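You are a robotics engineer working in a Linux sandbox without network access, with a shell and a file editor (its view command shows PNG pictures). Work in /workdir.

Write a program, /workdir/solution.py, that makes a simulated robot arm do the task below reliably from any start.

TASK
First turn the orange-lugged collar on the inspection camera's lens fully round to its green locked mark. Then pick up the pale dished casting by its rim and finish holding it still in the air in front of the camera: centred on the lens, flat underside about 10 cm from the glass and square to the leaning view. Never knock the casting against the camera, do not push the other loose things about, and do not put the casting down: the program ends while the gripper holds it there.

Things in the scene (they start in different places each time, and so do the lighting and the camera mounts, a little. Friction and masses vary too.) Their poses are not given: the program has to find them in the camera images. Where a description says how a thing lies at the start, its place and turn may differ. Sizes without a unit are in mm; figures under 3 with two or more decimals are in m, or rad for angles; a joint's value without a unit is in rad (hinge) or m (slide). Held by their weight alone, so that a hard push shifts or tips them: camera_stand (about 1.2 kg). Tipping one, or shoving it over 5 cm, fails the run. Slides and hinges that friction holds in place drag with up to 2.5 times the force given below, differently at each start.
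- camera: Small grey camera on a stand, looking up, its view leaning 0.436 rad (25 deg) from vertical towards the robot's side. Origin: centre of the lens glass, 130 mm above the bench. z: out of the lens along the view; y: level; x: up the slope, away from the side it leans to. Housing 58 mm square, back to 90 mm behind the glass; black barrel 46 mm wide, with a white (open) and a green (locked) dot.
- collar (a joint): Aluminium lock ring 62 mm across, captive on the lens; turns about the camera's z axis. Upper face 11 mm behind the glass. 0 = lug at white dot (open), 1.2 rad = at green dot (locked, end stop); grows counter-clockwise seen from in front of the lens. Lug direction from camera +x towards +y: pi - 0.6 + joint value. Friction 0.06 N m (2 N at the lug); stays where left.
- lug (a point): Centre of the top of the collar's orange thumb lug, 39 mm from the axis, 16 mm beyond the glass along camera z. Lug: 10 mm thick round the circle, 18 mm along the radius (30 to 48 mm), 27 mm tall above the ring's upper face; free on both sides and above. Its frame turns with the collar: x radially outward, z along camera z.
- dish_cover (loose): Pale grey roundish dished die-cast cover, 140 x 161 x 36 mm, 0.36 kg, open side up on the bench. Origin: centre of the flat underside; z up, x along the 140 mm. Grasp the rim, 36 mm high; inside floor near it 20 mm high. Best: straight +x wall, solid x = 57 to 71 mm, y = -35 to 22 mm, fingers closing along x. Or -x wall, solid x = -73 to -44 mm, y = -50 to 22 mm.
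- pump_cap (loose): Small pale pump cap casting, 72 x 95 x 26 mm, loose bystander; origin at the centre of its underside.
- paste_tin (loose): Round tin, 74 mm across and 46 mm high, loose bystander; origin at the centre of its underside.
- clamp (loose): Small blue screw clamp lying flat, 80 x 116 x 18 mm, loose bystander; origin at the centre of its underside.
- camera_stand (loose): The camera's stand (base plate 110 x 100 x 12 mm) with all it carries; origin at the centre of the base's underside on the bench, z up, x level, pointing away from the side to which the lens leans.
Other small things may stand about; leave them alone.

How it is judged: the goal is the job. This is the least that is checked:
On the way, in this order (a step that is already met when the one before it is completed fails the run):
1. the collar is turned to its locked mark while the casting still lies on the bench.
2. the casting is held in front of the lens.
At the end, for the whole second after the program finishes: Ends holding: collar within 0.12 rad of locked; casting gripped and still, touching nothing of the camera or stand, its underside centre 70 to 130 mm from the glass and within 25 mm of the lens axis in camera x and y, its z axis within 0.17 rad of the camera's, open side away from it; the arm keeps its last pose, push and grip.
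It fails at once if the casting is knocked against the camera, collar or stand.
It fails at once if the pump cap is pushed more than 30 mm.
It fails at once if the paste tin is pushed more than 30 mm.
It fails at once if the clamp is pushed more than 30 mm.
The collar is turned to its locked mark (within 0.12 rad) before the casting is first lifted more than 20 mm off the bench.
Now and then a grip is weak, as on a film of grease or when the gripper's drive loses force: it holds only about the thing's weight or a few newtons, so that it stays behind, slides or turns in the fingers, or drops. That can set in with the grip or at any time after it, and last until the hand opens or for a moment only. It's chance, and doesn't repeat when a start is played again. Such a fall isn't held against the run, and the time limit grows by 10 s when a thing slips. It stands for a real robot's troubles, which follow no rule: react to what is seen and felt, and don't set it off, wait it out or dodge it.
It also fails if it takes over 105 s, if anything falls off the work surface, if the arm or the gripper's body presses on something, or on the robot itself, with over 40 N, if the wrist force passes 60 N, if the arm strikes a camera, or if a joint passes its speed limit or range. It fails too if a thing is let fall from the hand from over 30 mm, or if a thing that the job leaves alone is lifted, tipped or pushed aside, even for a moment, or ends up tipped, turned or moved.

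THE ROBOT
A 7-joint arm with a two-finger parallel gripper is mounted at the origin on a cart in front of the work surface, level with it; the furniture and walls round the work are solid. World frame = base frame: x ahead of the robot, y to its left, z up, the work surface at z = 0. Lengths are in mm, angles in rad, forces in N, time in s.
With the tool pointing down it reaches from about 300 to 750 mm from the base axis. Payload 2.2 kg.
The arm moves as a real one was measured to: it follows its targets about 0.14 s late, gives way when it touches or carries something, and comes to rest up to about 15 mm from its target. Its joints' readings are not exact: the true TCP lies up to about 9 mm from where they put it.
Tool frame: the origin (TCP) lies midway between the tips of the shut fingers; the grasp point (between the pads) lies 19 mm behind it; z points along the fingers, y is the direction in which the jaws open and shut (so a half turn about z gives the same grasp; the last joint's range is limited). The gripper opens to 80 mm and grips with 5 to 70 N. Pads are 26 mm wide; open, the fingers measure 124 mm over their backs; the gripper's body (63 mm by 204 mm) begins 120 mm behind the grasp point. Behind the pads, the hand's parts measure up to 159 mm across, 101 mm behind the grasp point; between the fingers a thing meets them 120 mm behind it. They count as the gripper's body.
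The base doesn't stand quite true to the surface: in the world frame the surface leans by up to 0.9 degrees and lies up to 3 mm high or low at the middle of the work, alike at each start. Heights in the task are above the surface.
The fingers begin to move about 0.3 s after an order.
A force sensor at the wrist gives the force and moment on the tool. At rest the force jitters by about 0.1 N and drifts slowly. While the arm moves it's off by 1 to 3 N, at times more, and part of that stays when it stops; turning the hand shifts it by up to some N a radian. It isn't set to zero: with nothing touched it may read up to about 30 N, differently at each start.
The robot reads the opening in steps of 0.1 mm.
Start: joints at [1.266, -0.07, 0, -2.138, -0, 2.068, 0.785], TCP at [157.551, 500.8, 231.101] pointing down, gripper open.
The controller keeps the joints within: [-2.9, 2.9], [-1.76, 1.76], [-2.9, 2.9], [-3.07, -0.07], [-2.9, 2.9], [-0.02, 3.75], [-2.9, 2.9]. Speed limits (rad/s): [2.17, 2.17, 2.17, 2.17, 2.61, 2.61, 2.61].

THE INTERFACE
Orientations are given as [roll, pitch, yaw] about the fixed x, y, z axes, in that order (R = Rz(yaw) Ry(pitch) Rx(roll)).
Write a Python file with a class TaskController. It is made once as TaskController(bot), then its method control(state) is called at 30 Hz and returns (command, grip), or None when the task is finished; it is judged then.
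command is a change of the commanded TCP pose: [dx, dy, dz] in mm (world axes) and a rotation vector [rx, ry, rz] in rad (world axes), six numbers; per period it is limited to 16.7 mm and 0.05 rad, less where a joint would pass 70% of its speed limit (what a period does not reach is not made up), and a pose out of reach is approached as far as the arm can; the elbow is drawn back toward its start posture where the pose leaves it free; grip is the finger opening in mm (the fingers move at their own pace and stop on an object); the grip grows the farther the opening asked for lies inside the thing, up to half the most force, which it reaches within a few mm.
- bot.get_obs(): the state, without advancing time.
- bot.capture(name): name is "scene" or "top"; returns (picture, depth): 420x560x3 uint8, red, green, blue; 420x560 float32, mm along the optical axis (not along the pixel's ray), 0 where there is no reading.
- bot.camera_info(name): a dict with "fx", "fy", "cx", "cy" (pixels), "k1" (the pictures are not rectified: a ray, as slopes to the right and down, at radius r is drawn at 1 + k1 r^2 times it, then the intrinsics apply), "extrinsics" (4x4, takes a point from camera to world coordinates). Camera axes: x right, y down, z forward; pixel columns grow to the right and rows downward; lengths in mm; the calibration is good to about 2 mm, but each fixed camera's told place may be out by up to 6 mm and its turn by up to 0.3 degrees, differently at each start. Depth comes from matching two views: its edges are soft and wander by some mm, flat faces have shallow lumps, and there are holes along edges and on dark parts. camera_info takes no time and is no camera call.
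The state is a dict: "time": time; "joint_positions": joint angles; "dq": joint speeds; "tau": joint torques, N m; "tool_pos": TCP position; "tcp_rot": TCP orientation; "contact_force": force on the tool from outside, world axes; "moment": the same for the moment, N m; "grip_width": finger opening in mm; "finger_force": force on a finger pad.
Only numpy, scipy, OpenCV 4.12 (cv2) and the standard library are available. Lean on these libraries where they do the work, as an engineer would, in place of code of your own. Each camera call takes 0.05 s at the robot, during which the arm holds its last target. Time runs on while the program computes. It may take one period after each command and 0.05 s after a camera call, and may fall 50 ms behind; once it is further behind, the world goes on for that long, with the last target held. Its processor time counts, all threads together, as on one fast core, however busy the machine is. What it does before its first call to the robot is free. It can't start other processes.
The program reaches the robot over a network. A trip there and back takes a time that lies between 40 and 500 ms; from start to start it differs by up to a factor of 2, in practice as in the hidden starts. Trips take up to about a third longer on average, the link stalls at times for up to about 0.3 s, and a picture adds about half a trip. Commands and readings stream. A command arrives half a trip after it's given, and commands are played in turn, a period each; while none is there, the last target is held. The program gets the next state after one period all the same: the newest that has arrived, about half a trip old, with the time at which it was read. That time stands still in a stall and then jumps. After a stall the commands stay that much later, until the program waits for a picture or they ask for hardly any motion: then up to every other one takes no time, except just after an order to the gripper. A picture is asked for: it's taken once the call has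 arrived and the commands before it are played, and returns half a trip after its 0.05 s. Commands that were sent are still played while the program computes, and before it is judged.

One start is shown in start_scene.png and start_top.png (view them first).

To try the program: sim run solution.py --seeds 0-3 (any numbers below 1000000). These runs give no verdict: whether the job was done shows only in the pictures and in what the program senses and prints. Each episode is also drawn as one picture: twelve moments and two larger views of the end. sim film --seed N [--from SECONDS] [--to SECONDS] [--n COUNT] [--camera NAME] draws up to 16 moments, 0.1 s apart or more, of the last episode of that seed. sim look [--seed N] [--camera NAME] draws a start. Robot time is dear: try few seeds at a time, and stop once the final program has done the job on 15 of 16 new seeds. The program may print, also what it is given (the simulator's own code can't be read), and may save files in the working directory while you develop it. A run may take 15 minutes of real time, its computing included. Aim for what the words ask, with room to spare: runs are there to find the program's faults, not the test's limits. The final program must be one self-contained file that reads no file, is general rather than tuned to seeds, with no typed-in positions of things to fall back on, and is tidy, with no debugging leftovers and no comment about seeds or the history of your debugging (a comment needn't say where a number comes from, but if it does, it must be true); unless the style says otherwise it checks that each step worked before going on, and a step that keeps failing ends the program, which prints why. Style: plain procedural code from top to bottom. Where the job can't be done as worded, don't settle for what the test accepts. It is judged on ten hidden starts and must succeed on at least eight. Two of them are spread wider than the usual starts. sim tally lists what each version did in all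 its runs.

View /workdir/start_scene.png

View /workdir/start_top.png

```bash
cd /workdir; ls -la; sim --help; sim run --help; sim look --help; sim film --help; nproc; python3 -c "import numpy,scipy,cv2;print(numpy.__version__,scipy.__version__,cv2.__version__)"; pip list 2>/dev/null
```

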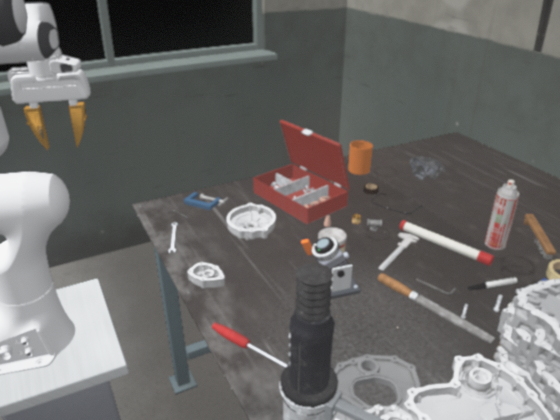

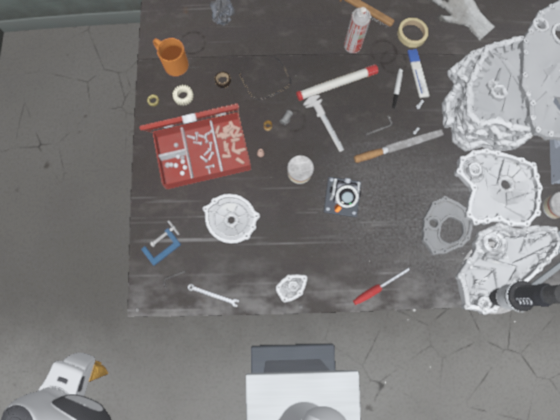

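```text
total 588
drwxr-xr-x  3 agent agent   4096 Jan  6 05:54 .
drwxr-xr-x 23 root  root    4096 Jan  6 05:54 ..
drwxr-xr-x  2 agent agent   4096 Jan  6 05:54 pics
-rw-r--r--  1 agent agent 303632 Jan  1  1970 start_scene.png
-rw-r--r--  1 agent agent 281549 Jan  1  1970 start_top.png
usage: sim [-h] {run,look,film,tally} ...

positional arguments:
  {run,look,film,tally}

options:
  -h, --help            show this help message and exit
usage: sim run [-h] [--seeds SEEDS] [--film] program

positional arguments:
  program

options:
  -h, --help     show this help message and exit
  --seeds SEEDS
  --film
usage: sim look [-h] [--seed SEED] [--camera CAMERA]

options:
  -h, --help       show this help message and exit
  --seed SEED
  --camera CAMERA
usage: sim film [-h] [--seed SEED] [--from START] [--to STOP] [--n N]
                [--camera CAMERA]

options:
  -h, --help       show this help message and exit
  --seed SEED
  --from START
  --to STOP
  --n N
  --camera CAMERA
4
2.3.5 1.16.1 4.12.0
```

```bash
cd /workdir; mkdir -p data dev; cat > dev/cap.py <<'E'
import numpy as np, pickle, glob
class TaskController:
    def __init__(s,bot): s.bot=bot
    def control(s,state):
        d={'state':state}
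        for n in('top','scene'):
            d[n]=[s.bot.capture(n) for _ in range(3)]
            d[n+'_info']=s.bot.camera_info(n)
        d['state2']=s.bot.get_obs()
        k=len(glob.glob('/workdir/data/c*.pkl'))
        import os
        tag='%.3f'%d['top_info']['extrinsics'][0][3]
        pickle.dump(d,open('/workdir/data/c_%s.pkl'%tag,'wb'))
        print(tag,state,d['state2']['time'],d['top_info'],d['scene_info'])
        return None
E
sim run dev/cap.py --seeds 0-7; ls data pics
```

```text
seed 0: ran (4.41 s)
  peaks (forces smoothed over 0.04 s; joint_speed as a share of its limit): {'wrist_N': 0.02, 'joint_speed': 0.0}
  printed:
    368.327 {'time': 0.0, 'joint_positions': array([ 1.26599528e+00, -6.94589049e-02, -1.07678536e-03, -2.13749936e+00,
            1.20027819e-07,  2.06789597e+00,  7.85009361e-01]), 'dq': array([-0.00265131, -0.000547  , -0.00214573, -0.0001288 ,  0.00119018,
            0.00412478,  0.00038133]), 'tau': array([-1.17886728e-01, -2.77318951e+01, -9.03835355e-02,  2.26806424e+01,
            5.56734353e-01,  2.40516391e+00, -1.09252136e-02]), 'tool_pos': array([158.1376312 , 500.80092067, 230.9903345 ]), 'tcp_rot': array([-3.14151782e+00,  1.44528935e-04,  1.26491169e+00]), 'contact_force': array([ 2.39881001,  4.38995612, -7.33910677]), 'moment': array([ 0.1098765 , -0.14470958, -0.05243956]), 'finger_force': 0.0, 'grip_width': 80.497} 2.9167 {'fx': 480.06937835666196, 'fy': 480.06937835666196, 'cx': 277.0949372708892, 'cy': 208.49333061439313, 'k1': -0.12792612639888384, 'extrinsics': array([[-4.48550803e-03, -9.80619869e-01,  1.95868715e-01,
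             3.68326938e+02],
           [-9.99983825e-01,  3.71360536e-03, -4.30798904e-03,
             9.42026376e+01],
           [ 3.49712053e-03, -1.95884871e-01, -9.80620664e-01,
             1.38927266e+03],
           [ 0.00000000e+00,  0.00000000e+00,  0.00000000e+00,
             1.00000000e+00]])} {'fx': 491.0670425521687, 'fy': 491.0670425521687, 'cx': 281.8058503479488, 'cy': 206.75684656980775, 'k1': -0.08820317776895538, 'extrinsics': array([[ 8.86868638e-01, -2.60492441e-01,  3.81585778e-01,
             1.20870437e+02],
           [-4.60698499e-01, -4.36132337e-01,  7.73010658e-01,
            -9.10790219e+02],
           [-3.49415361e-02, -8.61354905e-01, -5.06800569e-01,
             7.38109124e+02],
           [ 0.00000000e+00,  0.00000000e+00,  0.00000000e+00,
             1.00000000e+00]])}
seed 1: ran (4.69 s)
  peaks (forces smoothed over 0.04 s; joint_speed as a share of its limit): {'wrist_N': 0.02, 'joint_speed': 0.0}
  printed:
    368.063 {'time': 0.0, 'joint_positions': array([ 1.26600120e+00, -6.94534785e-02, -1.08504279e-03, -2.13750525e+00,
            1.79265082e-06,  2.06791163e+00,  7.84997658e-01]), 'dq': array([-0.00227102,  0.00041881,  0.00281595,  0.00212101,  0.00151663,
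            0.00215076,  0.00112639]), 'tau': array([-1.13432452e-01, -2.76987511e+01, -7.44499838e-02,  2.27200966e+01,
            5.86258649e-01,  2.41789354e+00, -1.14441602e-02]), 'tool_pos': array([158.13892064, 500.80244804, 230.98612248]), 'tcp_rot': array([-3.14151578e+00,  1.40187348e-04,  1.26492028e+00]), 'contact_force': array([ 0.59280285, -4.3423272 , -1.8967308 ]), 'moment': array([-0.04575496,  0.00674522, -0.0461586 ]), 'finger_force': 0.0, 'grip_width': 80.497} 3.1667 {'fx': 480.06937835666196, 'fy': 480.06937835666196, 'cx': 277.0949372708892, 'cy': 208.49333061439313, 'k1': -0.12792612639888384, 'extrinsics': array([[-1.89677460e-02, -9.84949868e-01,  1.71796338e-01,
             3.68063334e+02],
           [-9.99802672e-01,  1.76708921e-02, -9.07504948e-03,
             8.35011059e+01],
           [ 5.90267424e-03, -1.71934571e-01, -9.85090687e-01,
             1.38481725e+03],
           [ 0.00000000e+00,  0.00000000e+00,  0.00000000e+00,
             1.00000000e+00]])} {'fx': 491.0670425521687, 'fy': 491.0670425521687, 'cx': 281.8058503479488, 'cy': 206.75684656980775, 'k1': -0.08820317776895538, 'extrinsics': array([[ 8.88009698e-01, -2.39994877e-01,  3.92226001e-01,
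             1.37064485e+02],
           [-4.59736867e-01, -4.46713918e-01,  7.67521132e-01,
            -8.92399081e+02],
           [-8.98832636e-03, -8.61886961e-01, -5.07020784e-01,
             7.40589050e+02],
           [ 0.00000000e+00,  0.00000000e+00,  0.00000000e+00,
             1.00000000e+00]])}
seed 2: ran (4.83 s)
  peaks (forces smoothed over 0.04 s; joint_speed as a share of its limit): {'wrist_N': 0.02, 'joint_speed': 0.0}
  printed:
    354.593 {'time': 0.0, 'joint_positions': array([ 1.26600917e+00, -6.94532758e-02, -1.08123461e-03, -2.13749991e+00,
           -4.64930621e-06,  2.06791638e+00,  7.85001604e-01]), 'dq': array([ 0.00157048,  0.00145643,  0.00156658, -0.00202474,  0.00119559,
            0.0008238 ,  0.0003225 ]), 'tau': array([ -0.11848466, -27.72917355,  -0.12398638,  22.68028083,
             0.56581452,   2.40741335,  -0.04677574]), 'tool_pos': array([158.13560206, 500.80739937, 230.98891672]), 'tcp_rot': array([-3.14152171e+00,  1.30297923e-04,  1.26493117e+00]), 'contact_force': array([-0.18132468, -1.52540625, -6.34007256]), 'moment': array([ 0.05074535,  0.09282712, -0.02510661]), 'finger_force': 0.0, 'grip_width': 80.497} 3.3417 {'fx': 480.06937835666196, 'fy': 480.06937835666196, 'cx': 277.0949372708892, 'cy': 208.49333061439313, 'k1': -0.12792612639888384, 'extrinsics': array([[-2.89634074e-02, -9.81182861e-01,  1.90896082e-01,
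             3.54593163e+02],
           [-9.99562822e-01,  2.95647233e-02,  3.02020682e-04,
             7.60473543e+01],
           [-5.94012735e-03, -1.90803879e-01, -9.81610205e-01,
             1.41382575e+03],
           [ 0.00000000e+00,  0.00000000e+00,  0.00000000e+00,
             1.00000000e+00]])} {'fx': 491.0670425521687, 'fy': 491.0670425521687, 'cx': 281.8058503479488, 'cy': 206.75684656980775, 'k1': -0.08820317776895538, 'extrinsics': array([[ 8.91993741e-01, -2.33714510e-01,  3.86942752e-01,
             1.16282242e+02],
           [-4.52041650e-01, -4.56719970e-01,  7.66201812e-01,
            -9.11069112e+02],
           [-2.34799900e-03, -8.58361460e-01, -5.13040047e-01,
             7.46743229e+02],
           [ 0.00000000e+00,  0.00000000e+00,  0.00000000e+00,
             1.00000000e+00]])}
seed 3: ran (5.08 s)
  peaks (forces smoothed over 0.04 s; joint_speed as a share of its limit): {'wrist_N': 0.02, 'joint_speed': 0.0}
  printed:
    369.798 {'time': 0.0, 'joint_positions': array([ 1.26600343e+00, -6.94543412e-02, -1.08714852e-03, -2.13750059e+00,
            9.76175183e-06,  2.06790851e+00,  7.85003471e-01]), 'dq': array([ 2.12985512e-04,  1.96969944e-03, -5.05150343e-04, -1.41922909e-03,
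           -6.43681123e-05, -1.40563114e-03, -1.66457876e-05]), 'tau': array([-8.48348129e-02, -2.77150199e+01, -1.06682241e-01,  2.26500119e+01,
            5.64952833e-01,  2.42665098e+00, -4.52685588e-03]), 'tool_pos': array([158.13740386, 500.80406838, 230.98847126]), 'tcp_rot': array([-3.14150863e+00,  1.37776715e-04,  1.26491079e+00]), 'contact_force': array([2.11989346, 0.09962092, 0.40920202]), 'moment': array([ 0.00195316, -0.03198854, -0.01946887]), 'finger_force': 0.0, 'grip_width': 80.497} 3.5833 {'fx': 480.06937835666196, 'fy': 480.06937835666196, 'cx': 277.0949372708892, 'cy': 208.49333061439313, 'k1': -0.12792612639888384, 'extrinsics': array([[-1.23217340e-02, -9.83828470e-01,  1.78688885e-01,
             3.69797572e+02],
           [-9.99920670e-01,  1.25903974e-02,  3.69552313e-04,
             7.56086296e+01],
           [-2.61334015e-03, -1.78670156e-01, -9.83905557e-01,
             1.40860800e+03],
           [ 0.00000000e+00,  0.00000000e+00,  0.00000000e+00,
             1.00000000e+00]])} {'fx': 491.0670425521687, 'fy': 491.0670425521687, 'cx': 281.8058503479488, 'cy': 206.75684656980775, 'k1': -0.08820317776895538, 'extrinsics': array([[ 9.02432876e-01, -2.05667945e-01,  3.78570470e-01,
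             1.25872718e+02],
           [-4.30518761e-01, -4.63907699e-01,  7.74237201e-01,
            -8.99382684e+02],
           [ 1.63859817e-02, -8.61678793e-01, -5.07189468e-01,
             7.50893345e+02],
           [ 0.00000000e+00,  0.00000000e+00,  0.00000000e+00,
             1.00000000e+00]])}
seed 4: ran (5.18 s)
  peaks (forces smoothed over 0.04 s; joint_speed as a share of its limit): {'wrist_N': 0.02, 'joint_speed': 0.0}
  printed:
    369.917 {'time': 0.0, 'joint_positions': array([ 1.26600260e+00, -6.94532292e-02, -1.08290661e-03, -2.13749584e+00,
            3.02777862e-06,  2.06790811e+00,  7.84990622e-01]), 'dq': array([-8.02594925e-04, -6.24808047e-04, -1.18585702e-03,  4.84544004e-04,
            9.33052889e-04, -3.44216968e-04, -2.33886641e-05]), 'tau': array([ -0.10659034, -27.75599718,  -0.11879415,  22.68635907,
             0.5498752 ,   2.45104681,  -0.05480488]), 'tool_pos': array([158.13775581, 500.805812  , 230.99005858]), 'tcp_rot': array([-3.14151484e+00,  1.34543016e-04,  1.26493025e+00]), 'contact_force': array([-5.39858178, -0.54990402, -1.57644184]), 'moment': array([ 0.0096791 ,  0.16305904, -0.05242427]), 'finger_force': 0.0, 'grip_width': 80.497} 3.7083 {'fx': 480.06937835666196, 'fy': 480.06937835666196, 'cx': 277.0949372708892, 'cy': 208.49333061439313, 'k1': -0.12792612639888384, 'extrinsics': array([[-7.26389480e-02, -9.77366995e-01,  1.98689053e-01,
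             3.69916654e+02],
           [-9.97350096e-01,  7.19905072e-02, -1.04953749e-02,
             8.26904741e+01],
           [-4.04589270e-03, -1.98924919e-01, -9.80006381e-01,
             1.38132909e+03],
           [ 0.00000000e+00,  0.00000000e+00,  0.00000000e+00,
             1.00000000e+00]])} {'fx': 491.0670425521687, 'fy': 491.0670425521687, 'cx': 281.8058503479488, 'cy': 206.75684656980775, 'k1': -0.08820317776895538, 'extrinsics': array([[ 8.89699450e-01, -2.45324046e-01,  3.85033768e-01,
             1.31936097e+02],
           [-4.56533398e-01, -4.71625477e-01,  7.54418098e-01,
            -8.87893050e+02],
           [-3.48516567e-03, -8.46986140e-01, -5.31603547e-01,
             7.62027185e+02],
           [ 0.00000000e+00,  0.00000000e+00,  0.00000000e+00,
             1.00000000e+00]])}
seed 5: ran (6.16 s)
  peaks (forces smoothed over 0.04 s; joint_speed as a share of its limit): {'wrist_N': 0.02, 'joint_speed': 0.0}
  printed:
    343.586 {'time': 0.0, 'joint_positions': array([ 1.26600388e+00, -6.94595076e-02, -1.08444621e-03, -2.13750962e+00,
            4.15257573e-06,  2.06790067e+00,  7.84988829e-01]), 'dq': array([-0.00132625, -0.00177522,  0.0007989 , -0.00016934,  0.00108196,
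           -0.00310327, -0.0015312 ]), 'tau': array([-9.27660440e-02, -2.77640473e+01, -8.84171074e-02,  2.26347559e+01,
            5.43894274e-01,  2.39918208e+00,  2.60037084e-03]), 'tool_pos': array([158.13536251, 500.79869165, 230.98629766]), 'tcp_rot': array([-3.14151374e+00,  1.49481793e-04,  1.26493125e+00]), 'contact_force': array([ 0.91281573, -5.13008305, -1.03626319]), 'moment': array([-0.3004146 , -0.09438023,  0.2163897 ]), 'finger_force': 0.0, 'grip_width': 80.497} 4.575 {'fx': 480.06937835666196, 'fy': 480.06937835666196, 'cx': 277.0949372708892, 'cy': 208.49333061439313, 'k1': -0.12792612639888384, 'extrinsics': array([[-3.73268858e-02, -9.78196082e-01,  2.04301563e-01,
             3.43585753e+02],
           [-9.99302773e-01,  3.67059852e-02, -6.82916753e-03,
             8.23332409e+01],
           [-8.18825217e-04, -2.04414030e-01, -9.78884178e-01,
             1.41296528e+03],
           [ 0.00000000e+00,  0.00000000e+00,  0.00000000e+00,
             1.00000000e+00]])} {'fx': 491.0670425521687, 'fy': 491.0670425521687, 'cx': 281.8058503479488, 'cy': 206.75684656980775, 'k1': -0.08820317776895538, 'extrinsics': array([[ 8.81086009e-01, -2.49466327e-01,  4.01813384e-01,
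             1.25903023e+02],
           [-4.72548461e-01, -4.29074400e-01,  7.69800696e-01,
            -8.82752278e+02],
           [-1.96315160e-02, -8.68136919e-01, -4.95936380e-01,
             7.40482478e+02],
           [ 0.00000000e+00,  0.00000000e+00,  0.00000000e+00,
             1.00000000e+00]])}
seed 6: ran (5.84 s)
  peaks (forces smoothed over 0.04 s; joint_speed as a share of its limit): {'wrist_N': 0.02, 'joint_speed': 0.0}
  printed:
    351.450 {'time': 0.0, 'joint_positions': array([ 1.26599475e+00, -6.94604801e-02, -1.08466008e-03, -2.13750313e+00,
           -6.61705276e-06,  2.06791536e+00,  7.84999073e-01]), 'dq': array([ 0.00012076, -0.0008284 , -0.00082183,  0.00067691,  0.00046494,
           -0.0005031 ,  0.00022289]), 'tau': array([ -0.07848258, -27.70046858,  -0.08896906,  22.68658809,
             0.52924876,   2.42440254,  -0.03458469]), 'tool_pos': array([158.14466463, 500.80354841, 230.99111672]), 'tcp_rot': array([-3.14152319e+00,  1.27328749e-04,  1.26491680e+00]), 'contact_force': array([-2.20048205,  5.91193484,  0.63987125]), 'moment': array([0.15938149, 0.05358129, 0.05456043]), 'finger_force': 0.0, 'grip_width': 80.497} 4.25 {'fx': 480.06937835666196, 'fy': 480.06937835666196, 'cx': 277.0949372708892, 'cy': 208.49333061439313, 'k1': -0.12792612639888384, 'extrinsics': array([[ 2.44559798e-02, -9.82051967e-01,  1.87018284e-01,
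             3.51450108e+02],
           [-9.99698986e-01, -2.43909648e-02,  2.64906350e-03,
             6.43982953e+01],
           [ 1.96003836e-03, -1.87026775e-01, -9.82352861e-01,
             1.41015359e+03],
           [ 0.00000000e+00,  0.00000000e+00,  0.00000000e+00,
             1.00000000e+00]])} {'fx': 491.0670425521687, 'fy': 491.0670425521687, 'cx': 281.8058503479488, 'cy': 206.75684656980775, 'k1': -0.08820317776895538, 'extrinsics': array([[ 8.87091591e-01, -2.54725396e-01,  3.84946077e-01,
             1.38693858e+02],
           [-4.60991788e-01, -4.46328296e-01,  7.66992584e-01,
            -8.82206210e+02],
           [-2.35601631e-02, -8.57849651e-01, -5.13360394e-01,
             7.63926284e+02],
           [ 0.00000000e+00,  0.00000000e+00,  0.00000000e+00,
             1.00000000e+00]])}
seed 7: ran (6.08 s)
  peaks (forces smoothed over 0.04 s; joint_speed as a share of its limit): {'wrist_N': 0.02, 'joint_speed': 0.0}
  printed:
    368.747 {'time': 0.0, 'joint_positions': array([ 1.26599692e+00, -6.94530273e-02, -1.08592167e-03, -2.13751189e+00,
            3.07551014e-06,  2.06790258e+00,  7.84998762e-01]), 'dq': array([ 6.70447335e-05,  7.58336143e-04,  2.14224023e-03, -1.61923533e-03,
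            8.93964010e-04,  1.19415204e-03, -9.97264390e-04]), 'tau': array([-4.98784323e-02, -2.77521558e+01, -1.44092724e-01,  2.27172594e+01,
            5.47438258e-01,  2.36953068e+00, -8.48919627e-03]), 'tool_pos': array([158.13950448, 500.79630985, 230.98200609]), 'tcp_rot': array([-3.14151459e+00,  1.56319318e-04,  1.26491340e+00]), 'contact_force': array([ 1.25628222, -4.13891617,  0.43207351]), 'moment': array([-0.09463899, -0.0233188 ,  0.01610145]), 'finger_force': 0.0, 'grip_width': 80.497} 4.5583 {'fx': 480.06937835666196, 'fy': 480.06937835666196, 'cx': 277.0949372708892, 'cy': 208.49333061439313, 'k1': -0.12792612639888384, 'extrinsics': array([[-1.40567436e-02, -9.83909453e-01,  1.78114000e-01,
             3.68746715e+02],
           [-9.99477968e-01,  8.64380323e-03, -3.11299832e-02,
             9.37183546e+01],
           [ 2.90895024e-02, -1.78458605e-01, -9.83517324e-01,
             1.38038394e+03],
           [ 0.00000000e+00,  0.00000000e+00,  0.00000000e+00,
             1.00000000e+00]])} {'fx': 491.0670425521687, 'fy': 491.0670425521687, 'cx': 281.8058503479488, 'cy': 206.75684656980775, 'k1': -0.08820317776895538, 'extrinsics': array([[ 8.75026046e-01, -2.52790899e-01,  4.12827058e-01,
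             1.07659208e+02],
           [-4.83663579e-01, -4.21372243e-01,  7.67147297e-01,
            -9.04177916e+02],
           [-1.99739918e-02, -8.70943279e-01, -4.90977438e-01,
             7.36511176e+02],
           [ 0.00000000e+00,  0.00000000e+00,  0.00000000e+00,
             1.00000000e+00]])}
8 run
data:
c_343.586.pkl
c_351.450.pkl
c_354.593.pkl
c_368.063.pkl
c_368.327.pkl
c_368.747.pkl
c_369.798.pkl
c_369.917.pkl

pics:
```

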